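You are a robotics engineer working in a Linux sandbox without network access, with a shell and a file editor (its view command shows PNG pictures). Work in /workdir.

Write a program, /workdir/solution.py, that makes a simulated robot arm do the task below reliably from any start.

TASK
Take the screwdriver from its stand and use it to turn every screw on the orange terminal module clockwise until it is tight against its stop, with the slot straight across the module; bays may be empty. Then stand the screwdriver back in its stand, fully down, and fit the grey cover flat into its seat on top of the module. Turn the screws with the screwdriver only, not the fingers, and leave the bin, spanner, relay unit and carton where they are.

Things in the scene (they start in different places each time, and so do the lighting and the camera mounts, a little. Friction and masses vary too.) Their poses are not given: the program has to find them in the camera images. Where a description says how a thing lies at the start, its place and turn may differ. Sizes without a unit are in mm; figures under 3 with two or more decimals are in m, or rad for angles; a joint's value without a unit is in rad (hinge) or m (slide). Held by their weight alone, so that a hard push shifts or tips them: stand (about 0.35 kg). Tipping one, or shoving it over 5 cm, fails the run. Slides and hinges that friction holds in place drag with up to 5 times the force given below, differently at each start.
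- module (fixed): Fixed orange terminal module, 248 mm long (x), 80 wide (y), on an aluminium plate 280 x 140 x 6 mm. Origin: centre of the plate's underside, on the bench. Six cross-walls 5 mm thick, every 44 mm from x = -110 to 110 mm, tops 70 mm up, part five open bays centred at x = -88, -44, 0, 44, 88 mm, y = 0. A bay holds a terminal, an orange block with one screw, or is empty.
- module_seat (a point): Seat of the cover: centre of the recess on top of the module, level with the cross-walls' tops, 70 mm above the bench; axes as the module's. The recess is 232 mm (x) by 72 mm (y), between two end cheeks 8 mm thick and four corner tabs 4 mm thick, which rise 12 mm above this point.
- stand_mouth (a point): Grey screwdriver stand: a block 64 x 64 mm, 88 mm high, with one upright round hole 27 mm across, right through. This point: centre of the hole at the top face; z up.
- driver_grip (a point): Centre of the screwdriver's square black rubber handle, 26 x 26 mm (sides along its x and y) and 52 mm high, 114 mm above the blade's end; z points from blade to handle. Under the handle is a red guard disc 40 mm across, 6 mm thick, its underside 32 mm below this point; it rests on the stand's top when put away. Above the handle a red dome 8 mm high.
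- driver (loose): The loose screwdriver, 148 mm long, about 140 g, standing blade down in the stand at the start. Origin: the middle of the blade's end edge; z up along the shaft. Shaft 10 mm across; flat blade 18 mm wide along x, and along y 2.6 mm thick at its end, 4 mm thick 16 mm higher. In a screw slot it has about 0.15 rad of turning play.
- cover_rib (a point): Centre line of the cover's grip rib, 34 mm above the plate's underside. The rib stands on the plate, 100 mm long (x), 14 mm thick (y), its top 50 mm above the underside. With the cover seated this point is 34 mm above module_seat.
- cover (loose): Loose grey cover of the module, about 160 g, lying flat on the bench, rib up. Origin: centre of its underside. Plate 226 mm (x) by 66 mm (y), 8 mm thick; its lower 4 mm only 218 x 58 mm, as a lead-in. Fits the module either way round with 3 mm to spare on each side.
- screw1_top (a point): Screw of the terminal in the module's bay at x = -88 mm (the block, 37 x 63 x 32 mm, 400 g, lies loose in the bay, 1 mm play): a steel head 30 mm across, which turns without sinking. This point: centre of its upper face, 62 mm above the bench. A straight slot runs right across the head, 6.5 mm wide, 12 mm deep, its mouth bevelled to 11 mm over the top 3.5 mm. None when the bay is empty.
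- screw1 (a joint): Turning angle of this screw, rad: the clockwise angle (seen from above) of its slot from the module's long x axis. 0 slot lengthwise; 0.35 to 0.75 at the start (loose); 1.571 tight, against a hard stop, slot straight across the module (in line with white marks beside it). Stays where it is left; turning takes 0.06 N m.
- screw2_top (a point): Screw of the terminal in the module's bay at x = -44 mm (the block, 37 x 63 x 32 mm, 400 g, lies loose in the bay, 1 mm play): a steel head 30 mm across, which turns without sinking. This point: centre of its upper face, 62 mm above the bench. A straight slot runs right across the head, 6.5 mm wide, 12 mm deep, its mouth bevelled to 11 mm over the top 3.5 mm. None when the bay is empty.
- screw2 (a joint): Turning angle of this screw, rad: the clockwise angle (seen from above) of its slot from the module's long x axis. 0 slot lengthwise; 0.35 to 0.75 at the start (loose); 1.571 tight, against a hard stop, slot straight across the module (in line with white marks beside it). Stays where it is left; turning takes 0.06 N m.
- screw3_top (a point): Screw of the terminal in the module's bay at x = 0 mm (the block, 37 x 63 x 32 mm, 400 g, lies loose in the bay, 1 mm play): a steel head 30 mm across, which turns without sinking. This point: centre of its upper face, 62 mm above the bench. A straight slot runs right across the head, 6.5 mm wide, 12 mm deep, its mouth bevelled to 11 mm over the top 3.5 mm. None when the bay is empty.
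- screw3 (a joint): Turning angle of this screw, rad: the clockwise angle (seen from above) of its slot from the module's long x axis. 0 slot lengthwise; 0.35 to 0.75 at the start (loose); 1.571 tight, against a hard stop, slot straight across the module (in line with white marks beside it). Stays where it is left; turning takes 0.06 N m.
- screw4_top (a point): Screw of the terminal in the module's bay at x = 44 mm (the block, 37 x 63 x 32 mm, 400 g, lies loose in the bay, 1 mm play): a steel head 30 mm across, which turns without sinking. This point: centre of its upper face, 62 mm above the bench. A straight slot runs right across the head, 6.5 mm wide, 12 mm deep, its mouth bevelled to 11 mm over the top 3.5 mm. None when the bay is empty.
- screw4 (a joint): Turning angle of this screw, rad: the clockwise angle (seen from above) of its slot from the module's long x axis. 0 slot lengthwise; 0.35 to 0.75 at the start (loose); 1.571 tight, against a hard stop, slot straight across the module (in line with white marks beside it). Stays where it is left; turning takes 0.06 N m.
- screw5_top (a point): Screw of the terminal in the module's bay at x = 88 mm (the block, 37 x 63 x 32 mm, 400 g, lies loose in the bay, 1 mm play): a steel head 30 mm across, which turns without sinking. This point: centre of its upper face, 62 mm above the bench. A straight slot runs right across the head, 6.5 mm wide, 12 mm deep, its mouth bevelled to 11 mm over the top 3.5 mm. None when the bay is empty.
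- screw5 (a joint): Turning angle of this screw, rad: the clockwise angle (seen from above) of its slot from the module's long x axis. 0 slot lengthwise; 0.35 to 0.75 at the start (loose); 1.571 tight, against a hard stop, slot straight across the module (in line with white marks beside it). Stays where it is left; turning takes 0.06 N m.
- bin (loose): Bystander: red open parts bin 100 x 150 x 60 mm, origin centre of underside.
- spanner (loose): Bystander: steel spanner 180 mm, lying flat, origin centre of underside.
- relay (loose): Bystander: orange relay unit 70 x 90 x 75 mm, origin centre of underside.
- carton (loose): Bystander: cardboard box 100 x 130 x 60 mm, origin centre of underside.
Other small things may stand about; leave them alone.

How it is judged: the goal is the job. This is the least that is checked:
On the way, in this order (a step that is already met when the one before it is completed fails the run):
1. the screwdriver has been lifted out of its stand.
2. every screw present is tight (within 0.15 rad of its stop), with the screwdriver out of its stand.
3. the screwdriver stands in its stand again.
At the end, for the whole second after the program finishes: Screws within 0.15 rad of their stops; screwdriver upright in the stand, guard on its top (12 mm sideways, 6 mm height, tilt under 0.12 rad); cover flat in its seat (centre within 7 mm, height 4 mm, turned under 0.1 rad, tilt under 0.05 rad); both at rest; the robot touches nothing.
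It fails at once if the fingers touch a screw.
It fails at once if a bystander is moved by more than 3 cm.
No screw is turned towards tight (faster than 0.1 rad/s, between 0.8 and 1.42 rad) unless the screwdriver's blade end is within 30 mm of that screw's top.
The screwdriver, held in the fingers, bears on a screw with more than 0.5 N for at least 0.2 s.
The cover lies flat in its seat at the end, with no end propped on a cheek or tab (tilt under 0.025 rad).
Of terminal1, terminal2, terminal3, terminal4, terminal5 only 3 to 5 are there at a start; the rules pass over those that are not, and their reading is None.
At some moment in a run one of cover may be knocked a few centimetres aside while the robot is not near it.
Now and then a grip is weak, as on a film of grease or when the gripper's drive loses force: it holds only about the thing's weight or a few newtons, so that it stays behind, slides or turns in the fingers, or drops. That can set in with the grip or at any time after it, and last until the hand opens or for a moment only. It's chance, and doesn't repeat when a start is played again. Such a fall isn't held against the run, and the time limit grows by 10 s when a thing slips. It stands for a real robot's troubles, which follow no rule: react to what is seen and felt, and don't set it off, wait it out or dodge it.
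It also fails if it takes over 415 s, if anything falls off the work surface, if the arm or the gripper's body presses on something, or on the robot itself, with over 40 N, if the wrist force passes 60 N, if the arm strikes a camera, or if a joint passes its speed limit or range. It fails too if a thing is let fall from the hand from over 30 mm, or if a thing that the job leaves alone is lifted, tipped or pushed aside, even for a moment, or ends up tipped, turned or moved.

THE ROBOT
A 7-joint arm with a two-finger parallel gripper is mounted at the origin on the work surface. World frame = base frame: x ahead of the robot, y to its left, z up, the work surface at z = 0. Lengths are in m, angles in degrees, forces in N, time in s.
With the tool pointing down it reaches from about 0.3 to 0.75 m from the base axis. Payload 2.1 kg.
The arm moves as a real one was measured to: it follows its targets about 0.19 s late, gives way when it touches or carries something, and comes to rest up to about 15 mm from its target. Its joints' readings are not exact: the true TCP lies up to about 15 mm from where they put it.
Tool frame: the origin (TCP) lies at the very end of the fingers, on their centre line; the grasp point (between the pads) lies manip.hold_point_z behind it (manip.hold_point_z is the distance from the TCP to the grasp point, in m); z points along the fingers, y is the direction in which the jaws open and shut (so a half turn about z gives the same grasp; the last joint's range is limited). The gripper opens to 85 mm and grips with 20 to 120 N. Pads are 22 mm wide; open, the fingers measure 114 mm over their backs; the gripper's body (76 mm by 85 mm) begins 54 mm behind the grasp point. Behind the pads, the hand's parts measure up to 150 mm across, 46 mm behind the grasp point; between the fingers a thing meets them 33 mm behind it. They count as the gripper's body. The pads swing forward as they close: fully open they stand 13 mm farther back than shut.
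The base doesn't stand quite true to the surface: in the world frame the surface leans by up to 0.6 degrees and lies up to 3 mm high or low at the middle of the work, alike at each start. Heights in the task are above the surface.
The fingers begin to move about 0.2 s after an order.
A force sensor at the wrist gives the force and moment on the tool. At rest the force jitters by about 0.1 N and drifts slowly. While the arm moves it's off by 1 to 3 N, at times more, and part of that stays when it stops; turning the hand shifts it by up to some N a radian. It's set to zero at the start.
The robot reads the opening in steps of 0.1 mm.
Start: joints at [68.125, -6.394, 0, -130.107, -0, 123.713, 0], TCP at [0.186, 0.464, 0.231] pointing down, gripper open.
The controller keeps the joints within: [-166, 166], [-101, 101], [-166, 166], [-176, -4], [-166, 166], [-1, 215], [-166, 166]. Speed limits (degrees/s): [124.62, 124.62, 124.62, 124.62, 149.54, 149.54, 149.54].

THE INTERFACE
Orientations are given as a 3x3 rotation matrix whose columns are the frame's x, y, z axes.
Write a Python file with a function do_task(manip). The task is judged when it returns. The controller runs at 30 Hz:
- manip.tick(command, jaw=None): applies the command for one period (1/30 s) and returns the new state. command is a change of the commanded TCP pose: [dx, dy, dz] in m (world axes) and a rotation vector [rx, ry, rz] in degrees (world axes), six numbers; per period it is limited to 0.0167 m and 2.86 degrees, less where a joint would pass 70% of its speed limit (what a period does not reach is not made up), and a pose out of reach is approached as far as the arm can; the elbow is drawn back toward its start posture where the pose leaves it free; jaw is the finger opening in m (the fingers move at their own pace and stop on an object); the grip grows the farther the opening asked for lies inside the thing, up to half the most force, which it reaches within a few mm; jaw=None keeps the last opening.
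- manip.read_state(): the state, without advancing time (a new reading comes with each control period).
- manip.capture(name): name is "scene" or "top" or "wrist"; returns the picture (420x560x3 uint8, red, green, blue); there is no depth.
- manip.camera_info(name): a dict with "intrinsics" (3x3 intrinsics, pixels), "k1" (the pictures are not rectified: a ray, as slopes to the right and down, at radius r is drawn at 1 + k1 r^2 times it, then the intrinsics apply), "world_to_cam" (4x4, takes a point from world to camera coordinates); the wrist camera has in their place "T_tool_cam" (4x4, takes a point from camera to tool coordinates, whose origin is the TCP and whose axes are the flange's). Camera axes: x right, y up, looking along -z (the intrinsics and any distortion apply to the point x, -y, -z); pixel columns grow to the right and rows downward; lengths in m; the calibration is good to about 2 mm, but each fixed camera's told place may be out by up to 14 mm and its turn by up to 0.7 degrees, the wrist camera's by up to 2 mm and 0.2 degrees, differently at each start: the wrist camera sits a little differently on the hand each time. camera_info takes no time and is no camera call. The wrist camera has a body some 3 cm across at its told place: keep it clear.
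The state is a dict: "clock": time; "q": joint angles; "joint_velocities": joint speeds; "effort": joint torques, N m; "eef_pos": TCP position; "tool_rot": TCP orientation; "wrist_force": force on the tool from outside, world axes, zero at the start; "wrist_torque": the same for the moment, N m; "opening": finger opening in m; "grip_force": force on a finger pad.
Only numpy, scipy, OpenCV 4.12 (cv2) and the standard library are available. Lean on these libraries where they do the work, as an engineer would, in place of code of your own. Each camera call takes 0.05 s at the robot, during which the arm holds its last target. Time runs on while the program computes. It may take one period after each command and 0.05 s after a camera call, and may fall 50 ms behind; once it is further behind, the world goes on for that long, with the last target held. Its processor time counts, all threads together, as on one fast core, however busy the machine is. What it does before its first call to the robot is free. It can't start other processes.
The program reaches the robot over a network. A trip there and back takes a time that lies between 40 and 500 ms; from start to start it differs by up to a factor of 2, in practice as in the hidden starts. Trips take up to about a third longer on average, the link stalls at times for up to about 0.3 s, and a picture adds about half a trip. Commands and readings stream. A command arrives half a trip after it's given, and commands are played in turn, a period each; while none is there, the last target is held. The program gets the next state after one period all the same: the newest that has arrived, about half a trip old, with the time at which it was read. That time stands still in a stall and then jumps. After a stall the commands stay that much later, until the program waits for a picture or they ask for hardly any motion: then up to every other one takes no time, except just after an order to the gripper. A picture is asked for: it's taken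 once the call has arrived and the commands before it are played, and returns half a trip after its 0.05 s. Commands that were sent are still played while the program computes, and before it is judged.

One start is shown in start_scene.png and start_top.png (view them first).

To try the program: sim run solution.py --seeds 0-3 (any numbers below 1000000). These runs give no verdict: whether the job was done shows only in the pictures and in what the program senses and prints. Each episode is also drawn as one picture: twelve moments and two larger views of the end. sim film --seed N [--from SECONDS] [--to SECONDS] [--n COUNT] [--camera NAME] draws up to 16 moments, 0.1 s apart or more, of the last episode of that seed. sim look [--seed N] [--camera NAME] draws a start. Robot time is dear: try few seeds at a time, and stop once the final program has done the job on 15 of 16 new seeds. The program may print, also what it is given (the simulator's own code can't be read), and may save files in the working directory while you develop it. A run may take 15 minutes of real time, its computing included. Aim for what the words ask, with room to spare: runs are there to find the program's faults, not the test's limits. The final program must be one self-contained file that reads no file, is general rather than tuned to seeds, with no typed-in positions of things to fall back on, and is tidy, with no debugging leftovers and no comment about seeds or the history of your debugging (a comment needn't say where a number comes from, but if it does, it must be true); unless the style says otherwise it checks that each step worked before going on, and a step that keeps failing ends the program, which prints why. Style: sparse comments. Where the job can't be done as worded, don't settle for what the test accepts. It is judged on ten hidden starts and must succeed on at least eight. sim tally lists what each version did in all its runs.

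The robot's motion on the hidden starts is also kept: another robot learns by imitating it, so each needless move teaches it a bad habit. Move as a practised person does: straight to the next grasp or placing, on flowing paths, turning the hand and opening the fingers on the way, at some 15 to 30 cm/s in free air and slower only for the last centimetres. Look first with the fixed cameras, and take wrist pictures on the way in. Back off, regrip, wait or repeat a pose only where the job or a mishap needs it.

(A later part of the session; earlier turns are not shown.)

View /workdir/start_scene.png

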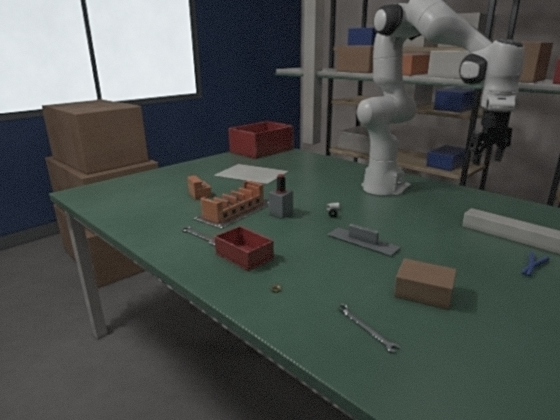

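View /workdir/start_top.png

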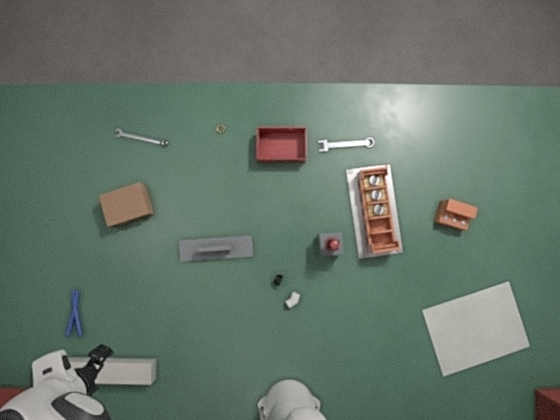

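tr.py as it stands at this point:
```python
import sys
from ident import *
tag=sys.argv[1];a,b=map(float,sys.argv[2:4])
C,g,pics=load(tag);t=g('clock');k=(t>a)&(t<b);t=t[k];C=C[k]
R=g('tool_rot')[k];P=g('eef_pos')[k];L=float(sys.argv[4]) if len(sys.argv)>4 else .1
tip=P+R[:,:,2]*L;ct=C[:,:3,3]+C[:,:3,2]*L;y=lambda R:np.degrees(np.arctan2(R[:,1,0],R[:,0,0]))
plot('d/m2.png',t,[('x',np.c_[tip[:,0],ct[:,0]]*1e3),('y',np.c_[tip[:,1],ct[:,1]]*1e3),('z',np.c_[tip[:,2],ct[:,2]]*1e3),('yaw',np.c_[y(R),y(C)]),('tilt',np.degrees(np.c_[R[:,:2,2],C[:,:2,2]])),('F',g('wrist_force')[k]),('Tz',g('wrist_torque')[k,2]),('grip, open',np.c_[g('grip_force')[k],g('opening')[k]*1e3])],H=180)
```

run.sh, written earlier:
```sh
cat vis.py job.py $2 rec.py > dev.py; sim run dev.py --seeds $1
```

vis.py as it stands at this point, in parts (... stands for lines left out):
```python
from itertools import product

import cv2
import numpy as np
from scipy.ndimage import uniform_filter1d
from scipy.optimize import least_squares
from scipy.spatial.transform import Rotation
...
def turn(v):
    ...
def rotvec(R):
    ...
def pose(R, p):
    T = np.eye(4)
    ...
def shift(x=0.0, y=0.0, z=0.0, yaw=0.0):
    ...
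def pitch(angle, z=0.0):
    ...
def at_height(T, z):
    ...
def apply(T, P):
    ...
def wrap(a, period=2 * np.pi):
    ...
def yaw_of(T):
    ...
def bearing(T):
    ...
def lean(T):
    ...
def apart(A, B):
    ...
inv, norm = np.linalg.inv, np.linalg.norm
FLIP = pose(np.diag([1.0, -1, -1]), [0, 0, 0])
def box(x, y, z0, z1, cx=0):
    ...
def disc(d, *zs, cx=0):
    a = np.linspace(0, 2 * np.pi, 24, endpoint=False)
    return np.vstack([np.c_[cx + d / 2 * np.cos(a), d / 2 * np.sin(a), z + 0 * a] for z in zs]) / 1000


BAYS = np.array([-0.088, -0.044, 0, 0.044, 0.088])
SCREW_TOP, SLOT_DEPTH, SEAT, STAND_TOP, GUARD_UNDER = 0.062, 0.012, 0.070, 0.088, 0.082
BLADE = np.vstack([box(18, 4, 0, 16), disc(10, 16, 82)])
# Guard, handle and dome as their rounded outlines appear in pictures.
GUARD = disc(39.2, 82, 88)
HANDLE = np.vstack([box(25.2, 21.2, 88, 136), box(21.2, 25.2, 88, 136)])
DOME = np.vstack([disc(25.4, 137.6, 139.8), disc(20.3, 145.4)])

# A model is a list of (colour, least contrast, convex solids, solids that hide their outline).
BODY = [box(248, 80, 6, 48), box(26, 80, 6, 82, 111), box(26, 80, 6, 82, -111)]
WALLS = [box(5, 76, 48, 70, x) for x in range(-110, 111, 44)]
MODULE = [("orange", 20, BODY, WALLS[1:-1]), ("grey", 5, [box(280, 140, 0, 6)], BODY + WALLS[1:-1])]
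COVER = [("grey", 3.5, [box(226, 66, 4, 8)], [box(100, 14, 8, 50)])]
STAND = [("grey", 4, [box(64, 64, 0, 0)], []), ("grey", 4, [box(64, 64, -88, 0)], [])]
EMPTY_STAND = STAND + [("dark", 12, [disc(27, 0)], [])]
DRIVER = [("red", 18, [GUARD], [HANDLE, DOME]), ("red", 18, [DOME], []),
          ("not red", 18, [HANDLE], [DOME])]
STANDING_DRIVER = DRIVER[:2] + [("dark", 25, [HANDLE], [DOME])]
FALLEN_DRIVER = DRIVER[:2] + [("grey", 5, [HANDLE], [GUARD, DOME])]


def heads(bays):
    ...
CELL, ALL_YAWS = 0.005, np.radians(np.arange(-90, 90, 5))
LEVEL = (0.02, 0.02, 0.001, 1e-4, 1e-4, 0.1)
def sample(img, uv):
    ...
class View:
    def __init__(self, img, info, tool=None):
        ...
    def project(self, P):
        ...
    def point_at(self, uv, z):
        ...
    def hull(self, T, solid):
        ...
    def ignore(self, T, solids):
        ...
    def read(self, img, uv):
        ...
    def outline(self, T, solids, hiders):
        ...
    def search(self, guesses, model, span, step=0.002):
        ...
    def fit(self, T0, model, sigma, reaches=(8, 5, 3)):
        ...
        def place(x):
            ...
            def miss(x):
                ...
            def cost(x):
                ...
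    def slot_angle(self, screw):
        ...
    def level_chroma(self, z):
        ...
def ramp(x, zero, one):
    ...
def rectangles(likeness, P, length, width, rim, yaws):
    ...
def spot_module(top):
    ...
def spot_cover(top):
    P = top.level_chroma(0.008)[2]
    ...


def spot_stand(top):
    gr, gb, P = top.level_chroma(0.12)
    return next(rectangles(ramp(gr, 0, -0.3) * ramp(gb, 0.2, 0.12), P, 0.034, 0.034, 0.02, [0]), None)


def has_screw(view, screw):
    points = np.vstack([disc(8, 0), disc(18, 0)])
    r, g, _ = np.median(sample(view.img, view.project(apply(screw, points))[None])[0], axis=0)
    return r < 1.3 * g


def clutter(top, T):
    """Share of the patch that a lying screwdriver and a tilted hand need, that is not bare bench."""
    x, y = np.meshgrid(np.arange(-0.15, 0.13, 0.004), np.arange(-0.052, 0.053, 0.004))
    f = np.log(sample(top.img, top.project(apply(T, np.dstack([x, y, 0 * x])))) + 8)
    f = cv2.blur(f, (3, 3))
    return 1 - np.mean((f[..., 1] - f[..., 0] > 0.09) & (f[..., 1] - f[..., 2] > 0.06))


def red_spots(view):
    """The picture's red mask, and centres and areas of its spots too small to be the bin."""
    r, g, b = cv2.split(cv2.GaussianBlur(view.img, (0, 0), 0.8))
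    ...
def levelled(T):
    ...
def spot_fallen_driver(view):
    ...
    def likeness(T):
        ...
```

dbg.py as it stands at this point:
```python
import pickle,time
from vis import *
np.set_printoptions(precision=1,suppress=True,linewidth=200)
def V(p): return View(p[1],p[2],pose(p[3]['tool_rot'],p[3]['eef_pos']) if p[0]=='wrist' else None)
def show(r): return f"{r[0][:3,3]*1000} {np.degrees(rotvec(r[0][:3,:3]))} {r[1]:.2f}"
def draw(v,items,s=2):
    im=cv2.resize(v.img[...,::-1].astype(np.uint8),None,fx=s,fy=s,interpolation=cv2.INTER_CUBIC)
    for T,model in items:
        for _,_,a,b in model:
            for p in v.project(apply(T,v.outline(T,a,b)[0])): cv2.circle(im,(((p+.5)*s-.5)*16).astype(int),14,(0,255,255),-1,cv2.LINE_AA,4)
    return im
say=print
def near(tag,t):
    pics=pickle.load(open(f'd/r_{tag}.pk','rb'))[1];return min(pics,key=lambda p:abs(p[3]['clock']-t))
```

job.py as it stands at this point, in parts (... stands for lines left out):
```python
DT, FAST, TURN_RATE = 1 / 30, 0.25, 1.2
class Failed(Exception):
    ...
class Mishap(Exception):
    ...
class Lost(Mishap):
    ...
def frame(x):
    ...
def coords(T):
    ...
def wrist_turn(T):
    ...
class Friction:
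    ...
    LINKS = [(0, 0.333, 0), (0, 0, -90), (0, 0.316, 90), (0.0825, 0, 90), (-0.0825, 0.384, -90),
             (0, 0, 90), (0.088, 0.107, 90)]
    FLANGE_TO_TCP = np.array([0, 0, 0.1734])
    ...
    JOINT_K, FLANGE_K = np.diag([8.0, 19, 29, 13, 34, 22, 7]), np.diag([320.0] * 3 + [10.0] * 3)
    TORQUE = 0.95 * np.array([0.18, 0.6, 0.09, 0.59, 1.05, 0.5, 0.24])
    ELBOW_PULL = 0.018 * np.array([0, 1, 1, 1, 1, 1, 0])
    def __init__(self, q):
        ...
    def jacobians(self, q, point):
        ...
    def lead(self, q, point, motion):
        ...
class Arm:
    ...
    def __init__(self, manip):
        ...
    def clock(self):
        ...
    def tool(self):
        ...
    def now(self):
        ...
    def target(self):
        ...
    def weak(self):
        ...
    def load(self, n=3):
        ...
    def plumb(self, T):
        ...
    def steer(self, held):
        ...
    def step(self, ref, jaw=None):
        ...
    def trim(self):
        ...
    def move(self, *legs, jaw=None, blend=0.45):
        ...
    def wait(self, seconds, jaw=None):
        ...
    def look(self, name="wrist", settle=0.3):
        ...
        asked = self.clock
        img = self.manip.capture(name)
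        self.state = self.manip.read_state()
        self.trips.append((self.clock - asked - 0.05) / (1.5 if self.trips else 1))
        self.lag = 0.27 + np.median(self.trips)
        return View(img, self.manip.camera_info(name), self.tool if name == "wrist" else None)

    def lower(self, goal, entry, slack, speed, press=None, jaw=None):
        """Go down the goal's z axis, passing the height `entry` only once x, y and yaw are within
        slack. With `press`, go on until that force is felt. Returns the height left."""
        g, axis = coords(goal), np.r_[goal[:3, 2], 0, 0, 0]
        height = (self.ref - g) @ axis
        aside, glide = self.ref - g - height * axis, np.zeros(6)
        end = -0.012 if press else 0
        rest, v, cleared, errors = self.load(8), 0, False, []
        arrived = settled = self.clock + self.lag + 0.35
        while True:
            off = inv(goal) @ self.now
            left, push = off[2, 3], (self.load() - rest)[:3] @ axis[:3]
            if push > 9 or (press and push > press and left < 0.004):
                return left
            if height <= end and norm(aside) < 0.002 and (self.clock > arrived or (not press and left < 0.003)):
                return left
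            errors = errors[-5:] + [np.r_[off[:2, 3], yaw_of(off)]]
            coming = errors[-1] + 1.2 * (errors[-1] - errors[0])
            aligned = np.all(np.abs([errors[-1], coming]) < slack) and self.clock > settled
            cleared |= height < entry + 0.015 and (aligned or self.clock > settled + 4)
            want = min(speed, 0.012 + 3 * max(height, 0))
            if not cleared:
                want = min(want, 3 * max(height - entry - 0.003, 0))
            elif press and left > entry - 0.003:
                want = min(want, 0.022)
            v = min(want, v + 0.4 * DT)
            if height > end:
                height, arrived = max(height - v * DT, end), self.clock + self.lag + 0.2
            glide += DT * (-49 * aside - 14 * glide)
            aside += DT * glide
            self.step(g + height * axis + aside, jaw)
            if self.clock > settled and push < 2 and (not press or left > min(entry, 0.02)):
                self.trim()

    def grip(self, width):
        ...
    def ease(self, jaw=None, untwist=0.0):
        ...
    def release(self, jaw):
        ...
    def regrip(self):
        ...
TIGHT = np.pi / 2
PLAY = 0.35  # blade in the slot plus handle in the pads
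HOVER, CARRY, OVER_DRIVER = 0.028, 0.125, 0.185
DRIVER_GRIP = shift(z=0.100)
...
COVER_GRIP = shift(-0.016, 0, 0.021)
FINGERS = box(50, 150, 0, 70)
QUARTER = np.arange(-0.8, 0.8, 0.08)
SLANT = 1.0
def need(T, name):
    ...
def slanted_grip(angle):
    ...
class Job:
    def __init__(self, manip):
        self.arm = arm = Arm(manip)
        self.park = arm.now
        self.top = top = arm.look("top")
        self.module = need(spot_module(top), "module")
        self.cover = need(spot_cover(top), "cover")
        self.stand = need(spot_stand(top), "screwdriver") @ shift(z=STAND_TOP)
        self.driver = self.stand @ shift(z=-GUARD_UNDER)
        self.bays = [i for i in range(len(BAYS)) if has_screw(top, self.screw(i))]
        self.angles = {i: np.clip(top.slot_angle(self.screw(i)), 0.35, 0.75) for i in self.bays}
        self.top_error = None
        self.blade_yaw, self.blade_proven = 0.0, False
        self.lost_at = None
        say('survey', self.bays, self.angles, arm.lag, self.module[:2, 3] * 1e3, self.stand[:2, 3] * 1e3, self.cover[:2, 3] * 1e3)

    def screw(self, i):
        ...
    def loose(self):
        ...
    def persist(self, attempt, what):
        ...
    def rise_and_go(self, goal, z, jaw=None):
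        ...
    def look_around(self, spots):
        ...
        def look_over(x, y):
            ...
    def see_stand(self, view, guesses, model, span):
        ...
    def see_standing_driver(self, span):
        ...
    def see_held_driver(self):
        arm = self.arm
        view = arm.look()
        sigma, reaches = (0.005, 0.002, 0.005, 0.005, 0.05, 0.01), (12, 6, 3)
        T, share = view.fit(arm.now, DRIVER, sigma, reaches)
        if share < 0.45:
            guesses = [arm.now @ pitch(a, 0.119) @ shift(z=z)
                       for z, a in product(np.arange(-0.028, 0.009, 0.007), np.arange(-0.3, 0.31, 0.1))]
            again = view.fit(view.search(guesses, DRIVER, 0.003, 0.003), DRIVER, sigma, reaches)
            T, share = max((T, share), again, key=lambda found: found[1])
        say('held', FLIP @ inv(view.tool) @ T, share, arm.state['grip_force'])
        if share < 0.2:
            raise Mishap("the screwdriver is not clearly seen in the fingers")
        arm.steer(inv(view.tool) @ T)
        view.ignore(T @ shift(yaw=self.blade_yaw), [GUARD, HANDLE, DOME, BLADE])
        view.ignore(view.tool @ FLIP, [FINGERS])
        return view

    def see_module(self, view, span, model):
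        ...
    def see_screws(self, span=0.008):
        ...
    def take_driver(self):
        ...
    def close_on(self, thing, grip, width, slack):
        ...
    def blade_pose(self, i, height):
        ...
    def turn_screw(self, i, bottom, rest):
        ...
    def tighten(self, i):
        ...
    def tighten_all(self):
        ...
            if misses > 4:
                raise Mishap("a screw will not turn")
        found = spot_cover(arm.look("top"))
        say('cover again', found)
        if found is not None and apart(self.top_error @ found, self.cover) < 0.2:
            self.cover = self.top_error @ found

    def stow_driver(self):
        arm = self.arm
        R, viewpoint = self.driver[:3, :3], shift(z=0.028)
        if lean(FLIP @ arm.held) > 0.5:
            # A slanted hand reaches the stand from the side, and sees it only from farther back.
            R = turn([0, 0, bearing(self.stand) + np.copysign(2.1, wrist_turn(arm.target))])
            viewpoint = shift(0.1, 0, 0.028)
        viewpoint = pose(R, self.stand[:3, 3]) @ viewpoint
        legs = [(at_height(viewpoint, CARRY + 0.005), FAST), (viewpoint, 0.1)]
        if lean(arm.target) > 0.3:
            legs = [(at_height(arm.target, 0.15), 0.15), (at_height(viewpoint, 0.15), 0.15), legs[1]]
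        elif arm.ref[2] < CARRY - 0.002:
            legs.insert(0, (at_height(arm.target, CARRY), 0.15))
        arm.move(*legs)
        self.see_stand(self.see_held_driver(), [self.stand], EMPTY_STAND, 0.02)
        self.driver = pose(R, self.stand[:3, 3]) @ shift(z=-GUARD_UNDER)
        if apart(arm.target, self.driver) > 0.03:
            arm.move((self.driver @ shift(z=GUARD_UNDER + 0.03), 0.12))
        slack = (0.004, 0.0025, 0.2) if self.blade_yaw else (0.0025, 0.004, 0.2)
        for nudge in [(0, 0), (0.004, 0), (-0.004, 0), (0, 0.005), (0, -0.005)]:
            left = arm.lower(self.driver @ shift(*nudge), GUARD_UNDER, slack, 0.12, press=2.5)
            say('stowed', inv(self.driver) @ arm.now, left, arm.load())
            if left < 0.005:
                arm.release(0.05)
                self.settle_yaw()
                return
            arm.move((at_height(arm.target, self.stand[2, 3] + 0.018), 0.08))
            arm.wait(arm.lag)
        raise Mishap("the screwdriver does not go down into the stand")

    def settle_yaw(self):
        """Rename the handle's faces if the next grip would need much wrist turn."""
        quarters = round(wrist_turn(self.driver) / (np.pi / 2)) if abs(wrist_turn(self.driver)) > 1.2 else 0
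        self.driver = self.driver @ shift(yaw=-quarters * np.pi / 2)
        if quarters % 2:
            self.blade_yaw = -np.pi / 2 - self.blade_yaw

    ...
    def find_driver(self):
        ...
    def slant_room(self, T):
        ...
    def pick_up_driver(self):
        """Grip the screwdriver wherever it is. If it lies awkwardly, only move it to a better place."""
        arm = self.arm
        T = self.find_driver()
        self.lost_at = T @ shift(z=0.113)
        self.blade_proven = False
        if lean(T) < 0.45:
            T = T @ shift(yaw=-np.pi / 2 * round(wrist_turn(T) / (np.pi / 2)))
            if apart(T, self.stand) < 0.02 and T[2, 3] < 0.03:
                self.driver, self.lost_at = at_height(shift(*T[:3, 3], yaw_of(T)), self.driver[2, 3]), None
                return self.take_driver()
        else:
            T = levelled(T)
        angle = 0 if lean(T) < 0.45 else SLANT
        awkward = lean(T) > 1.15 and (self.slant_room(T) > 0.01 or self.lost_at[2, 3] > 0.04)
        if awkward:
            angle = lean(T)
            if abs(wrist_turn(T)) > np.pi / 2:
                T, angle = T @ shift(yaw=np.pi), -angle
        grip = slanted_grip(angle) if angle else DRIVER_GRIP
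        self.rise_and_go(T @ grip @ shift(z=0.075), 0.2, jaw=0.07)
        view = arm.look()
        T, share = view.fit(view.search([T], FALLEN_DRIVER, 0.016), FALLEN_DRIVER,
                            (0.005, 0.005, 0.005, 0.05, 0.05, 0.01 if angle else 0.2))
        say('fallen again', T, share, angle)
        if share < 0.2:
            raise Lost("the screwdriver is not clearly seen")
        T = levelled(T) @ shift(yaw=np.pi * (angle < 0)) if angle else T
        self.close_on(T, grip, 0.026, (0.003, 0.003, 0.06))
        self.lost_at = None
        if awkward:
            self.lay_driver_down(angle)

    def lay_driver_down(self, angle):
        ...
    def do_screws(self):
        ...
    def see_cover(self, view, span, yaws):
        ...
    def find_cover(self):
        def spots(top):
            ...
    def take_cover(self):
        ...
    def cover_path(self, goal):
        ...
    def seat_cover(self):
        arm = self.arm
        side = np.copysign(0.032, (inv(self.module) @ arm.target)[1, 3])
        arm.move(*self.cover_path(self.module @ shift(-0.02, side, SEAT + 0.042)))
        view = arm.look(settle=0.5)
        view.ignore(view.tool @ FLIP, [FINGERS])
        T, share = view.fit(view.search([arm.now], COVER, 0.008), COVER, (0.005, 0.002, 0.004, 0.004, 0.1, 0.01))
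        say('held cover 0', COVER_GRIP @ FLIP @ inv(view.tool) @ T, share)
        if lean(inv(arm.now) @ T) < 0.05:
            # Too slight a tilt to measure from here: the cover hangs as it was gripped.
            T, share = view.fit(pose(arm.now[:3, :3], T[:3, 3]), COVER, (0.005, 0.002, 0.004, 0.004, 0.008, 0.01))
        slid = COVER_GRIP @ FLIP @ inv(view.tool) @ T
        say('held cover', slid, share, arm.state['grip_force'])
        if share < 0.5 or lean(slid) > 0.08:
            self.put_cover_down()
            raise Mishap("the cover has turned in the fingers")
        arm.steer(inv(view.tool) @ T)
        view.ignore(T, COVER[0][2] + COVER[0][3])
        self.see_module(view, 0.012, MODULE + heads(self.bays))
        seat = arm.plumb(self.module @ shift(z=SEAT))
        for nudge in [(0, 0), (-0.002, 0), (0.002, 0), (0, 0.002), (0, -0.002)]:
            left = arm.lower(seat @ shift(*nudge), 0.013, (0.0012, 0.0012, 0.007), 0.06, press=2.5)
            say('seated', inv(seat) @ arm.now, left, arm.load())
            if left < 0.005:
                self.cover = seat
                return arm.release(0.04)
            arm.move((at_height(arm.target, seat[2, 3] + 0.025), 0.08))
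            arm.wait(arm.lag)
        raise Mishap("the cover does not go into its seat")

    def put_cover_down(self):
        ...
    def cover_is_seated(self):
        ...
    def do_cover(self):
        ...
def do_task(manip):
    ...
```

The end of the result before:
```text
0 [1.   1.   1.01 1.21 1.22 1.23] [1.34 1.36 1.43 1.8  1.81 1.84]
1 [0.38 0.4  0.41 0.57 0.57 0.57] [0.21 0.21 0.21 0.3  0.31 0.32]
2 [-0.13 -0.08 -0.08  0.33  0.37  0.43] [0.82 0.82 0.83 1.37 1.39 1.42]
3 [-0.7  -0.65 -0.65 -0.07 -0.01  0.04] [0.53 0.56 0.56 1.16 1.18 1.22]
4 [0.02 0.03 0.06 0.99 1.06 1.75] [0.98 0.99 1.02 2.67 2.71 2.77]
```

```bash
cd /workdir && python3 - <<'E'
s=open('vis.py').read()
a=s.index('def has_screw');b=s.index('def clutter')
s=s[:a]+'''def has_screw(view, screw):
    """A grey head between brass flanks, not the orange floor of an empty bay."""
    def colours(points):
        return sample(view.img, view.project(apply(screw, points))[None])[0]

    r, g, _ = np.median(colours(np.vstack([disc(8, 0), disc(18, 0)])), axis=0)
    flanks = product(np.linspace(-10, 10, 6), (-22, -19, -16, 16, 19, 22), [-4])
    R, G, B = colours(np.array(list(flanks)) / 1000).mean(0)
    return r / max(g, 1) - 2 * (G - B) / max(R - B, 1) < 0.62


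'''+s[b:]
open('vis.py','w').write(s)
E
cat > t6.py <<'E'
from dbg import *
import glob
exec(open('job.py').read())
for tag in ['3567','0950','3586','1752','2108','6206','3657']:
    for p in pickle.load(open(f'd/r_{tag}.pk','rb'))[1]:
        if p[0]=='wrist' and abs(p[3]['opening']-.026)<.003:
            w=V(p);T=w.tool@FLIP@shift(z=-.1);o=[]
            for l in (18,9):
                r=w.fit(T,[(c,l,a,b) for c,_,a,b in DRIVER],(0.005, 0.002, 0.005, 0.005, 0.05, 0.01), (12, 6, 3));o.append(show((inv(T)@r[0],r[1])))
            print(tag,*o,sep='  |  ')
E
python3 t6.py
```

```text
3567  |  [0.2 0.6 1.4] [-0.1 -0.9  0.1] 0.21  |  [0.2 0.6 1.5] [-0.1 -0.9 -0. ] 0.41
3567  |  [0.2 0.4 1.9] [-0.1 -1.1  0.2] 0.29  |  [-0.1  0.3  1.5] [-0.3 -0.8  0.1] 0.49
3567  |  [2.1 0.5 4.5] [-0.  -2.7  0.2] 0.27  |  [0.1 0.5 1.3] [-0.2 -0.9  0.1] 0.52
3567  |  [0.2 0.4 1.5] [-0.2 -1.   0.2] 0.32  |  [0.1 0.4 1.4] [-0.2 -0.9  0. ] 0.53
3567  |  [-0.3  0.6  0.9] [-0.2 -0.6  0. ] 0.36  |  [0.3 0.6 0.9] [-0.3 -0.8  0. ] 0.51
3567  |  [0.5 0.2 1.4] [-0.2 -1.1  0.1] 0.52  |  [0.5 0.1 2. ] [-0.3 -1.2  0.1] 0.59
0950  |  [0.6 1.  0.6] [-0.4 -0.3 -0.1] 0.30  |  [0.9 0.7 1.1] [-0.5 -0.6  0.1] 0.49
0950  |  [1.4 1.2 1. ] [-0.3 -0.8 -0. ] 0.32  |  [2.  1.3 1.2] [-0.3 -1.1  0.1] 0.48
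0950  |  [1.2 1.2 1.2] [-0.3 -0.8 -0.1] 0.35  |  [1.7 1.1 1.3] [-0.4 -1.   0.1] 0.48
0950  |  [1.8 1.2 0.8] [-0.3 -0.9 -0. ] 0.40  |  [1.9 1.2 0.7] [-0.3 -1.   0.1] 0.52
0950  |  [1.1 1.2 0.9] [-0.3 -0.7 -0. ] 0.35  |  [1.9 1.2 1. ] [-0.3 -1.1  0. ] 0.48
0950  |  [2.5 1.3 1.6] [-0.2 -1.3  0.2] 0.45  |  [2.4 1.1 2.4] [-0.4 -1.5  0.3] 0.55
0950  |  [1.9 1.2 1.8] [-0.2 -1.2 -0. ] 0.37  |  [ 2.   1.2 -0.1] [-0.3 -0.9  0.2] 0.54
3586  |  [-1.1  0.7  0.6] [-0.2 -0.8  0.3] 0.55  |  [-1.1  0.7  0.7] [-0.2 -0.9  0.3] 0.58
3586  |  [-1.4  0.5  0.8] [-0.2 -0.8  0.2] 0.57  |  [-1.3  0.6  0.9] [-0.2 -0.8  0.2] 0.57
3586  |  [-1.2  0.4  1. ] [-0.3 -0.9  0.2] 0.61  |  [-1.1  0.4  1. ] [-0.3 -0.9  0.2] 0.61
3586  |  [-1.   0.4  1.1] [-0.2 -1.   0.2] 0.55  |  [-1.   0.3  1. ] [-0.3 -0.9  0.1] 0.57
3586  |  [-1.   0.8  1.1] [-0.1 -1.   0.3] 0.58  |  [-1.   0.8  1.2] [-0.1 -1.   0.3] 0.60
1752  |  [0.2 0.2 0.9] [-0.3 -0.5  0.2] 0.49  |  [0.2 0.2 1. ] [-0.3 -0.6  0.1] 0.59
1752  |  [0.  0.1 1.3] [-0.3 -0.5  0.1] 0.51  |  [0.1 0.2 1.1] [-0.3 -0.5  0.1] 0.57
1752  |  [0.  0.2 0.9] [-0.2 -0.5  0.1] 0.47  |  [0.1 0.2 0.8] [-0.2 -0.5  0.1] 0.55
1752  |  [0.  0.3 0.5] [-0.3 -0.4  0.1] 0.53  |  [0.1 0.3 0.6] [-0.3 -0.4  0.2] 0.53
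1752  |  [0.1 0.1 2.7] [-0.3 -0.8  0.1] 0.48  |  [-0.   0.5  0.5] [-0.2 -0.3  0.1] 0.48
2108  |  [0.4 0.6 2. ] [ 0.  -0.9  0.1] 0.52  |  [0.4 0.7 2. ] [ 0.  -0.9  0.1] 0.55
2108  |  [5.2 0.6 6.7] [-0.  -3.5  0.1] 0.52  |  [5.2 0.6 6.9] [-0.  -3.5  0.1] 0.56
2108  |  [ 7.4  0.4 11. ] [-0.1 -5.   0. ] 0.50  |  [ 7.4  0.3 11. ] [-0.1 -5.  -0. ] 0.51
2108  |  [ 7.2  0.5 11.6] [ 0.  -5.1  0.1] 0.47  |  [ 7.2  0.4 10.4] [-0.1 -4.8 -0. ] 0.48
2108  |  [7.8 0.4 9.9] [-0.1 -5.9  0. ] 0.53  |  [ 7.8  0.4 10. ] [-0.1 -5.9  0. ] 0.54
2108  |  [7.9 0.4 9.7] [-0.1 -5.9  0. ] 0.58  |  [8.  0.4 9.8] [-0.1 -5.9  0.1] 0.58
2108  |  [ 8.   0.3 10.1] [-0.1 -6.  -0. ] 0.57  |  [ 8.   0.3 10. ] [-0.2 -6.  -0. ] 0.57
2108  |  [7.6 0.3 9.2] [-0.1 -5.7  0. ] 0.49  |  [7.6 0.2 9. ] [-0.2 -5.6  0. ] 0.54
6206  |  [-0.2  2.6  0.6] [-0.  -0.5  0.1] 0.34  |  [-0.3  2.2  2.6] [-0.1 -0.9  0.2] 0.46
6206  |  [-0.4  2.4  2.2] [ 0.1 -0.8  0. ] 0.39  |  [-0.5  2.2  2. ] [-0.1 -0.7  0.2] 0.49
6206  |  [-1.1  2.1  0.9] [-0.1 -0.3  0.1] 0.50  |  [-1.   2.1  1. ] [-0.1 -0.4  0. ] 0.52
6206  |  [-0.8  2.4  1. ] [-0.  -0.4  0.2] 0.46  |  [-0.7  2.3  1. ] [-0.1 -0.5  0.2] 0.51
6206  |  [-1.   2.3  0.8] [-0.1 -0.3  0.2] 0.47  |  [-0.9  2.3  0.8] [-0.1 -0.3  0.3] 0.49
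6206  |  [-0.8  1.4  1.6] [-0.3 -0.6  0.1] 0.52  |  [-0.8  1.4  1.1] [-0.4 -0.5  0.1] 0.55
6206  |  [-0.5  2.2  1.2] [-0.1 -0.6  0.2] 0.43  |  [-0.5  2.1  1.4] [-0.2 -0.6  0.2] 0.47
3657  |  [ -0.6   4.8 -12.7] [-0.1  4.4  0. ] 0.22  |  [  1.5   4.8 -13.3] [-0.1  3.1  0. ] 0.23
3657  |  [-2.7  0.1 -2.7] [-0.1 -1.  -0. ] 0.67  |  [-2.6  0.2 -2.7] [-0.1 -1.  -0.1] 0.67
3657  |  [-2.5  0.2 -2.6] [-0.1 -1.1 -0.1] 0.68  |  [-2.6  0.3 -2.7] [-0.1 -1.1 -0.1] 0.68
3657  |  [-2.6  0.3 -2.7] [-0.1 -1.1  0. ] 0.67  |  [-2.6  0.3 -2.8] [-0.1 -1.  -0. ] 0.68
3657  |  [-2.5  0.4 -2.8] [-0.  -1.1  0. ] 0.65  |  [-2.5  0.4 -2.8] [-0.  -1.1 -0. ] 0.67
3657  |  [-2.9  0.2 -2.3] [-0.  -1.1  0.1] 0.66  |  [-3.3  0.2 -2.7] [-0.1 -0.7  0.1] 0.55
3657  |  [-3.3 -0.1 -2. ] [-0.2 -1.   0.1] 0.67  |  [-3.3 -0.  -2.3] [-0.2 -0.9  0.1] 0.67
```

```bash
cd /workdir && sed -i 's/("red", 18, \[GUARD\]/("red", 10, [GUARD]/; s/("red", 18, \[DOME\]/("red", 10, [DOME]/; s/("not red", 18,/("not red", 10,/' vis.py && python3 tr.py 3586 52 57 0.02
```

View /workdir/d/m2.png

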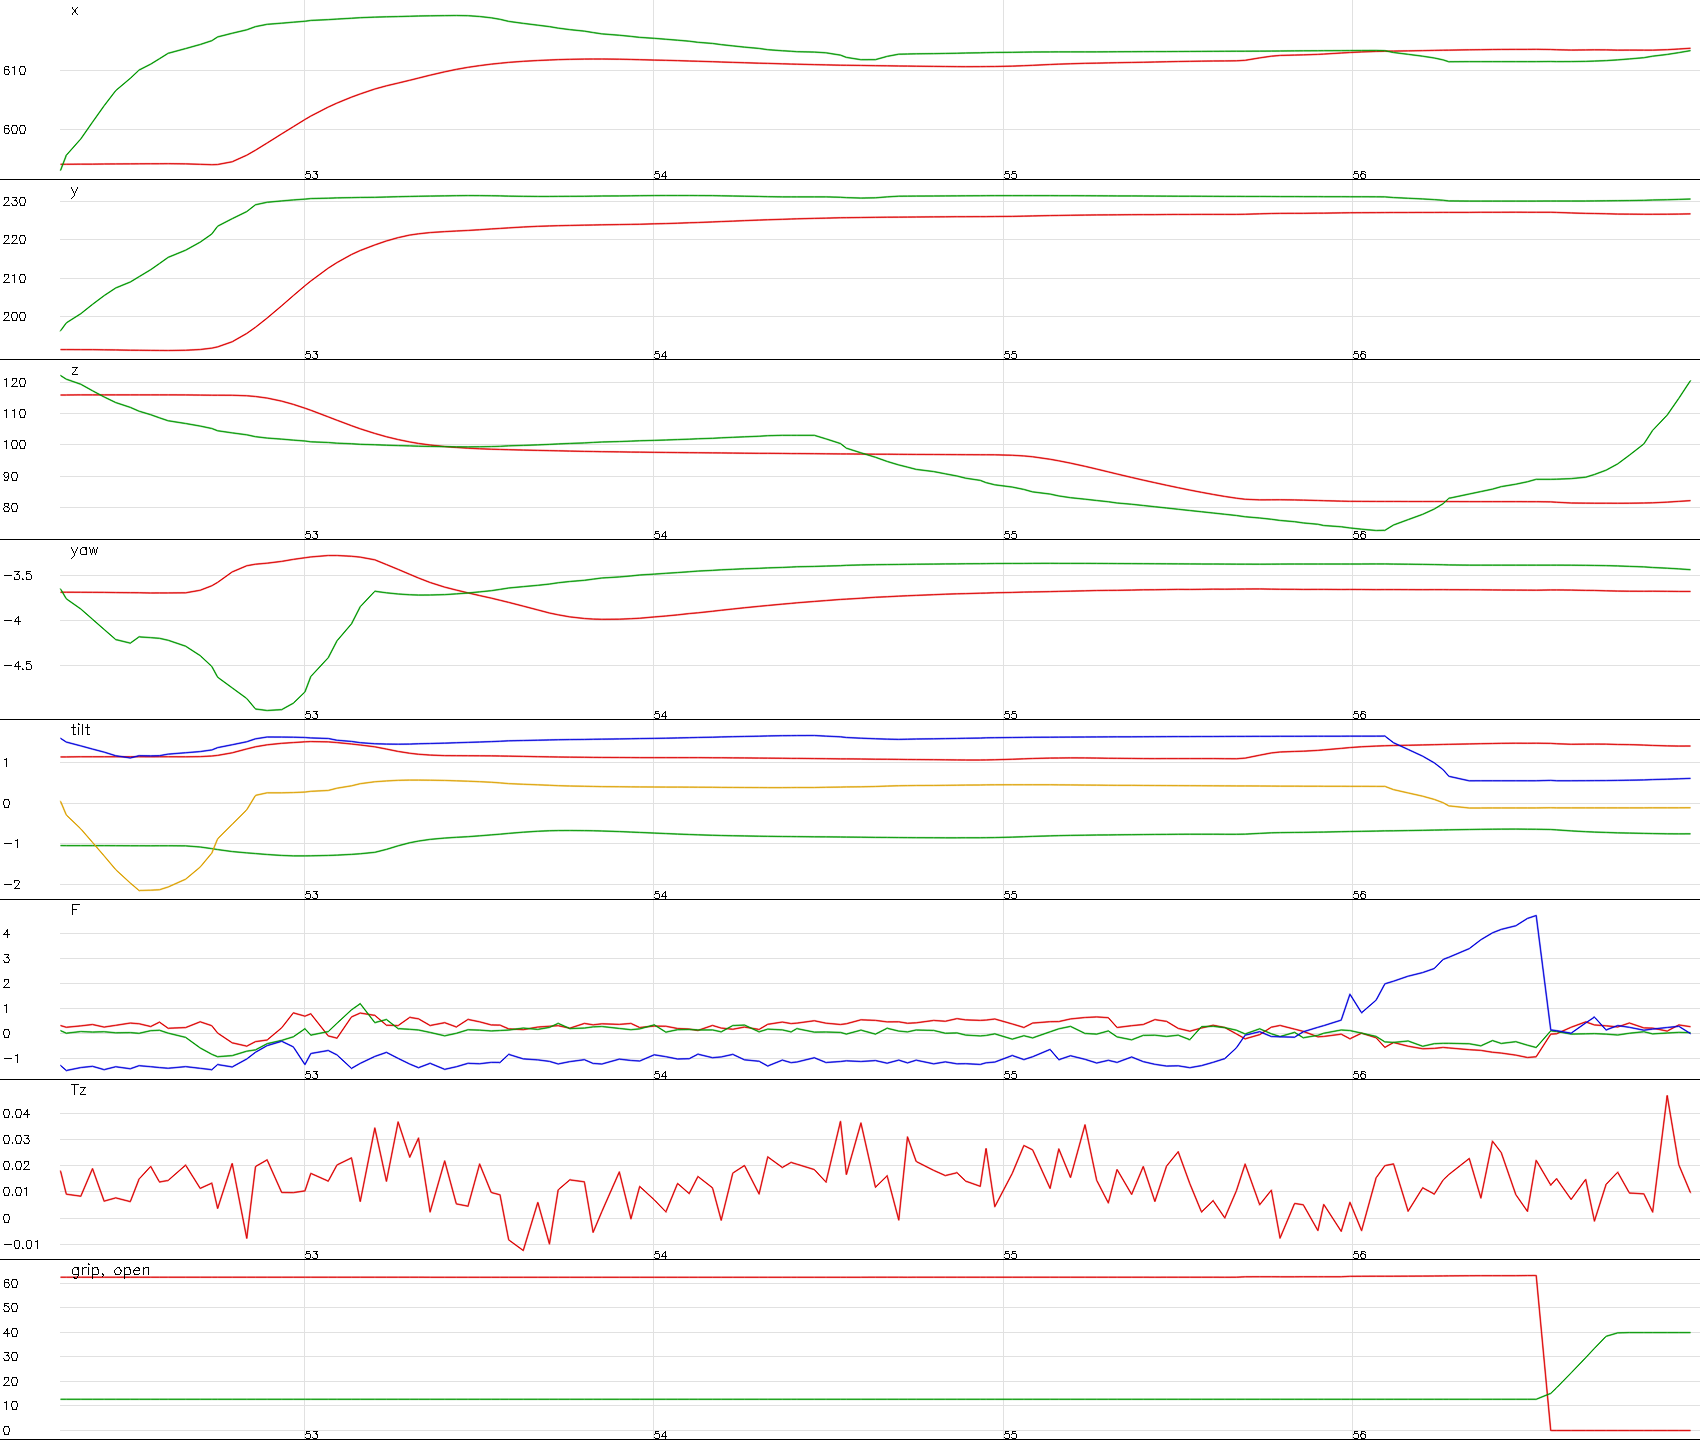

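```bash
cd /workdir && sed -i 's/^from itertools import product/from itertools import cycle, product/' vis.py && python3 - <<'E'
s=open('job.py').read()
def rep(a,b):
    global s
    assert s.count(a)==1,(s.count(a),a)
    s=s.replace(a,b)
rep('''speed, press=None, jaw=None):
        """Go down the goal's z axis, passing the height `entry` only once x, y and yaw are within
        slack. With `press`, go on until that force is felt. Returns the height left."""''','''speed, press=None, limit=9, jaw=None):
        """Go down the goal's z axis, passing the height `entry` only once x, y and yaw are within
        slack. With `press`, go on until that force is felt at the bottom. Returns the height left."""''')
rep("if push > 9 or (press","if push > limit or (press")
rep('''        for nudge in [(0, 0), (-0.002, 0), (0.002, 0), (0, 0.002), (0, -0.002)]:
            left = arm.lower(seat @ shift(*nudge), 0.013, (0.0012, 0.0012, 0.007), 0.06, press=2.5)
            say('seated', inv(seat) @ arm.now, left, arm.load())
            if left < 0.005:
                self.cover = seat
                return arm.release(0.04)
            arm.move((at_height(arm.target, seat[2, 3] + 0.025), 0.08))
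            arm.wait(arm.lag)
        raise Mishap("the cover does not go into its seat")
''','''        left = arm.lower(seat @ shift(*next(self.nudges)), 0.013, (0.0012, 0.0012, 0.007), 0.06, press=2.5, limit=3.2)
        say('seated', inv(seat) @ arm.now, left, arm.load())
        if left > 0.0042:
            raise Mishap("the cover caught on the seat's rim")
        self.cover = seat
        arm.release(0.04)
''')
rep('''        self.lost_at = None
        say('survey''','''        self.lost_at = None
        self.nudges = cycle([(0, 0), (-0.001, 0), (0.002, 0), (0, 0.002), (0, -0.002), (-0.003, 0)])
        say('survey''')
# slanted stow
a=s.index('    def stow_driver');b=s.index('    def settle_yaw')
s=s[:a]+'''    def stow_driver(self):
        arm = self.arm
        R, viewpoint = self.driver[:3, :3], shift(z=0.028)
        slanted = lean(FLIP @ arm.held) > 0.5
        if slanted:
            # A slanted hand reaches the stand from the side, and sees it only past the handle.
            R = turn([0, 0, bearing(self.stand) + np.copysign(2.1, wrist_turn(arm.target))])
            viewpoint = shift(0.125, 0.085, 0.028)
        viewpoint = pose(R, self.stand[:3, 3]) @ viewpoint
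        legs = [(at_height(viewpoint, CARRY + 0.005), FAST), (viewpoint, 0.1)]
        if lean(arm.target) > 0.3:
            legs = [(at_height(arm.target, 0.15), 0.15), (at_height(viewpoint, 0.15), 0.15), legs[1]]
        elif arm.ref[2] < CARRY - 0.002:
            legs.insert(0, (at_height(arm.target, CARRY), 0.15))
        arm.move(*legs)
        self.see_stand(self.see_held_driver(), [self.stand], EMPTY_STAND, 0.02)
        self.driver = pose(R, self.stand[:3, 3]) @ shift(z=-GUARD_UNDER)
        if apart(arm.target, self.driver) > 0.03:
            arm.move((self.driver @ shift(z=GUARD_UNDER + 0.03), 0.12))
        slack = (0.004, 0.0025, 0.2) if self.blade_yaw else (0.0025, 0.004, 0.2)
        for nudge in [(0, 0), (0.004, 0), (-0.004, 0), (0, 0.005), (0, -0.005)]:
            left = arm.lower(self.driver @ shift(*nudge), GUARD_UNDER, slack, 0.12, press=2.5, limit=4 if slanted else 6)
            say('stowed', inv(self.driver) @ arm.now, left, arm.load())
            if left < (0.02 if slanted else 0.005):
                arm.release(0.05)
                self.settle_yaw()
                return
            arm.move((at_height(arm.target, self.stand[2, 3] + 0.018), 0.08))
            arm.wait(arm.lag)
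        raise Mishap("the screwdriver does not go down into the stand")

'''+s[b:]
rep("        if share < 0.45:\n            guesses","        if share < 0.45 or lean(FLIP @ arm.held) > 0.5:\n            guesses")
rep('''view.search([T], FALLEN_DRIVER, 0.016), FALLEN_DRIVER,
                            (0.005, 0.005, 0.005, 0.05, 0.05, 0.01 if angle else 0.2))''','''view.search([T], FALLEN_DRIVER, 0.008), FALLEN_DRIVER,
                            (0.003, 0.003, 0.003, 0.02, 0.02, 0.01 if angle else 0.2))''')
open('job.py','w').write(s)
E
cat > hook2.py <<'E'
_n={}
def HOOK(r,c,jaw):
    st=r.m.read_state();k=int(abs(r.pics[0][2]['world_to_cam'][0][3])*1e6)
    if st['grip_force']>30 and st['opening']<.016 and 't0' not in _n: _n['t0']=st['clock']
    if 't0' in _n and st['clock']>_n['t0']+[0.5,1.2,2.2,3.2][k%4]:
        _n['c']=_n.get('c',0)+1
        if _n['c']==1: print('HOOK drop',st['clock'])
        if _n['c']<=4: return c,0.018
        if _n['c']==5: return c,0.003
    return c,jaw
E
cat hook1.py > hook3.py; sh run.sh 15,18,19,20 hook2.py | grep -v -E "held \[|angles|in slot|turned|module"
```

```text
seed 15: ran (81.15 s, 2.69 s of it while the program computed)
  peaks (forces smoothed over 0.04 s; joint_speed as a share of its limit): {'wrist_N': 7.63, 'joint_speed': 0.6}
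  printed:
      0.6 survey [0, 3, 4] {0: 0.5, 3: 0.42, 4: 0.44} 0.6367 [585.  149.9] [590. -10.] [ 655.3 -267.5]
      4.5 stand [598.7 -28.   94.5][-0.  0.  1.] 0.8247
      4.6 driver [599.9 -27.6  10.4][-0.   0.  -4.9] 0.729
      6.3 stand [597.2 -27.7  93.4][-0.  -0.   1.1] 0.8352
      6.3 driver [598.  -27.1  11.1][-0.   0.  -9.5] 0.6172
      8.2 at grip [-0.3 -0.6  2.6][-0.1  0.   0.2] 0.002629
     37.1 cover again [ 583.3 -278.2    0.1][-0.   0.  74.8]
     40.0 stand [598.4 -30.4  93.8][-0. -0.  1.] 0.7686
     43.9 stowed [ 0.5 -0.7  1.1][ 0.1 -0.  -0. ] 0.001063 [-0.6 -0.1  1.3 -0. ]
     47.6 cover [ 588.  -299.     6.8][-1.5  1.4 74.6] 1
     49.9 at grip [0.6 0.9 2.8][ 0.  -0.2  0. ] 0.002827
    HOOK drop 51.95
    53 s, cover: it slipped out of the fingers
     56.9 found cover [ 628.3 -264.6    8.7][-6.3 -0.2 51.6] 0.8299
     59.5 cover [ 628.6 -257.2    8.8][-5.2 -0.4 52.7] 0.9282
     61.7 at grip [ 0.4 -1.6  2.9][-0.   0.  -0.1] 0.002941
     66.9 held cover 0 [-2.8 -0.5 -9.8][0.  1.2 0. ] 0.9024
     66.9 held cover [-2.7 -0.5 -8.7][0.  0.3 0. ] 0.9024 64.77
     71.4 seated [2.  0.9 5. ][ 0.1 -0.3 -0.1] 0.005036 [-0.7 -0.3  0.7 -0. ]
    71 s, cover: the cover caught on the seat's rim
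     73.5 held cover 0 [ -3.   -0.5 -10.9][0.  1.9 0. ] 0.9157
     73.5 held cover [-3.  -0.6 -9.4][ 0.   0.7 -0. ] 0.9146 64.91
     77.1 seated [-2.   0.6  3.4][-0.  0.  0.] 0.003401 [-2.7 -0.1  2.2 -0. ]
     79.6 final [-2.3  1.2  0. ][-0.  -0.  -0.1] 0.6283
    Done: screws tight, screwdriver in its stand, cover seated.
    log 5297
seed 18: ran (85.78 s, 2.62 s of it while the program computed)
  peaks (forces smoothed over 0.04 s; joint_speed as a share of its limit): {'wrist_N': 5.56, 'joint_speed': 0.45}
  printed:
      0.7 survey [0, 1, 2, 3, 4] {0: 0.5, 1: 0.64, 2: 0.7, 3: 0.35, 4: 0.42} 0.6117 [ 548.7 -161.9] [520.  45.] [574.6 292.8]
      4.5 stand [525.4  33.7  96. ][-0. -0.  9.] 0.8269
      4.5 driver [526.6  34.1  10.1][-0.  -0.  21.3] 0.91
      6.2 stand [524.1  33.6  95. ][-0.  -0.   9.5] 0.8389
      6.2 driver [524.3  34.6  12.6][-0.  -0.  22.5] 0.7132
      8.1 at grip [-0.1 -0.1  2.9][-0.   0.1  0. ] 0.002896
     49.8 cover again [634.6 293.7   0.1][ 0.  -0.  36.8]
     53.2 stand [524.9  30.4  95.7][-0.  -0.   9.1] 0.8017
     57.1 stowed [ 0.9  0.6 -1.2][ 0.1 -0.1 -0. ] -0.001194 [-0.5 -0.2  1.4  0. ]
     60.7 cover [647.4 284.1  11.1][-0.2 -0.2 36.7] 0.9124
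     63.1 at grip [ 1.6 -1.1  3.4][-0.2 -0.2 -0.1] 0.003435
    HOOK drop 65.0417
    66 s, cover: it slipped out of the fingers
     69.4 found cover [668.3 178.4  13.2][-3.8 -0.1 46.9] 1
     71.6 cover [664.3 182.5   9.4][-2.8 -0.5 47.7] 0.9744
     73.8 at grip [0.7 0.5 2.6][ 0.  0. -0.] 0.002621
     78.9 held cover 0 [-3.   2.3 -6. ][ 0.  -0.5 -0.1] 0.9878
     78.9 held cover [-3.   2.3 -6.7][ 0.  -0.1 -0.1] 0.9878 61.22
     81.7 seated [0.2 0.2 1.2][0.1 0.  0.1] 0.00123 [ 0.4  0.3  0.  -0. ]
     84.2 final [-0.6  0.2 -0. ][-0.  -0.   0.1] 0.9105
    Done: screws tight, screwdriver in its stand, cover seated.
    log 2737
seed 19: ran (79.62 s, 2.38 s of it while the program computed)
  peaks (forces smoothed over 0.04 s; joint_speed as a share of its limit): {'wrist_N': 4.48, 'joint_speed': 0.45}
  printed:
      0.5 survey [0, 1, 2, 3, 4] {0: 0.68, 1: 0.56, 2: 0.75, 3: 0.72, 4: 0.56} 0.4867 [ 629.2 -124.3] [670.  25.] [598.5 283.7]
      4.3 stand [668.6   2.   94.4][-0.  -0.  -2.8] 0.8258
      4.3 driver [670.1   2.2   8.2][-0.   0.  -6.4] 0.7547
      5.9 stand [667.6   1.2  93.6][-0.  -0.  -2.5] 0.8407
      5.9 driver [668.6   1.9   9.9][-0.  -0.  -7.5] 0.6929
      7.5 at grip [-0.4 -0.4  2.9][-0.1  0.   0.1] 0.00293
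     44.8 cover again [640.8 318.3   0.1][  0.   -0.  -18.9]
     47.5 stand [668.9  -2.2  93.4][-0.  -0.  -2.6] 0.7642
     50.9 stowed [0.6 0.1 0.4][-0.  -0.1 -0. ] 0.0003977 [-0.3 -0.1  0.7 -0. ]
     54.5 cover [646.2 300.2   7.7][ -0.   -1.2 -19.5] 1
     56.7 at grip [0.  0.3 2.8][0.2 0.3 0.1] 0.002815
    HOOK drop 58.6417
    59 s, cover: it slipped out of the fingers
     62.8 found cover [651.6 255.8   6.5][ 0.8 -1.  -1.7] 1
     64.9 cover [648.4 258.9   6.2][ 0.4 -1.2 -1.5] 1
     66.9 at grip [-0.7 -0.6  2.8][-0.3 -0.1  0. ] 0.002828
     71.7 held cover 0 [-3.3  0.2 -3.7][-0.  -0.1  0.1] 0.9877
     71.7 held cover [-3.3  0.2 -3.9][-0.   0.   0.1] 0.9877 60.53
     75.8 seated [ 0.8 -0.2  0. ][ 0.  -0.   0.2] 1.928e-06 [-0.4  0.3  0.2  0. ]
     78.2 final [ 2.   0.8 -0. ][-0.  -0.   0.3] 0.5767
    Done: screws tight, screwdriver in its stand, cover seated.
    log 1085
seed 20: ran (100.13 s, 3.71 s of it while the program computed)
  peaks (forces smoothed over 0.04 s; joint_speed as a share of its limit): {'wrist_N': 5.71, 'joint_speed': 0.5}
  printed:
      0.5 survey [0, 1, 2, 3, 4] {0: 0.56, 1: 0.7, 2: 0.46, 3: 0.66, 4: 0.38} 0.52 [ 478.2 -357.1] [675.  90.] [441.8 216.1]
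      4.4 stand [688.2  89.8  95.9][-0.  -0.  -4.9] 0.8323
      4.4 driver [689.2  90.7  11.2][-0.  -0.   7.6] 0.7944
      5.9 stand [687.5  89.8  95.2][-0.  -0.  -4.4] 0.8268
      5.9 driver [688.   90.9  11.7][-0.  -0.   9.7] 0.6693
      7.6 at grip [-0.5 -0.3  2.5][-0.1  0.1 -0.2] 0.002545
     49.5 cover again [441.9 216.2   0.2][ 0.  -0.  40.3]
     52.7 stand [688.8  86.9  92.7][-0.  -0.  -4.8] 0.7768
     56.2 stowed [ 0.8 -0.1  2.3][-0.  -0.1 -0. ] 0.002326 [ 0.1 -0.1  2.   0. ]
     59.7 cover [458.5 224.4   6.8][ 0.1 -1.3 40.1] 1
     62.1 at grip [ 2.1 -0.1  3.2][ 0.2 -0.   0. ] 0.00322
    HOOK drop 65.925
     67.0 held cover 0 [ 5.8 -7.3 -1.9][-0.   3.5 -0.4] 0.4933
     67.0 held cover [ 5.8 -7.3 -1.9][-0.   3.5 -0.4] 0.4933 0
    67 s, cover: it slipped out of the fingers
     70.8 found cover [ 485.7 -370.2   64.2][ 0.2 -1.6  0.5] 0.6607
     72.9 cover [ 464.8 -280.5   66.6][ 0.7  2.8 -2.1] 0.445
    73 s, cover: the cover is not where it was
     76.2 found cover [ 477.2 -373.8   81.3][-4.   1.1 -0.4] 0.6263
     78.2 cover [ 469.7 -286.4   84. ][-3.9 12.9  2.6] 0.6869
     80.0 cover [ 457.3 -275.1   76. ][-4.5 14.6 -0.9] 0.56
     82.0 at grip [0.7 0.7 2.7][ 0.1 -0.   0. ] 0.002689
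     82.7 grip 0 -0.01062
    83 s, cover: the fingers got no firm grip
     84.2 at grip [1.  0.6 2.2][-0.1  0.   0. ] 0.002181
     84.9 grip 0 -0.01029
    85 s, cover: the fingers got no firm grip
     86.4 at grip [ 0.8 -0.   2.2][-0.1  0.  -0. ] 0.002197
     87.1 grip 0 -0.01062
    88 s, cover: the fingers got no firm grip
     88.6 at grip [ 0.7 -0.1  2.2][-0.1  0.  -0.1] 0.002169
     89.3 grip 0 -0.01029
    90 s, cover: the fingers got no firm grip
     90.8 at grip [ 0.6 -0.1  2.1][-0.1  0.  -0.1] 0.002136
     91.5 grip 0 -0.01062
    92 s, cover: the fingers got no firm grip
     93.0 at grip [ 0.5 -0.2  2.1][-0.   0.  -0.1] 0.002105
     93.7 grip 0 -0.01062
    94 s, cover: the fingers got no firm grip
     95.2 at grip [ 0.5 -0.3  2.1][-0.   0.  -0.1] 0.002082
     95.9 grip 0 -0.01029
    96 s, cover: the fingers got no firm grip
     97.4 at grip [ 0.4 -0.4  2.1][-0.  0. -0.] 0.002063
     98.1 grip 0 -0.01062
    99 s, cover: the fingers got no firm grip
    Stopped: cover: too many mishaps
    log 3595
seed 15 drawn, picture: /workdir/pics/film_41_15.png
seed 18 drawn, picture: /workdir/pics/film_41_18.png
seed 19 drawn, picture: /workdir/pics/film_41_19.png
seed 20 drawn, picture: /workdir/pics/film_41_20.png
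4 run
```

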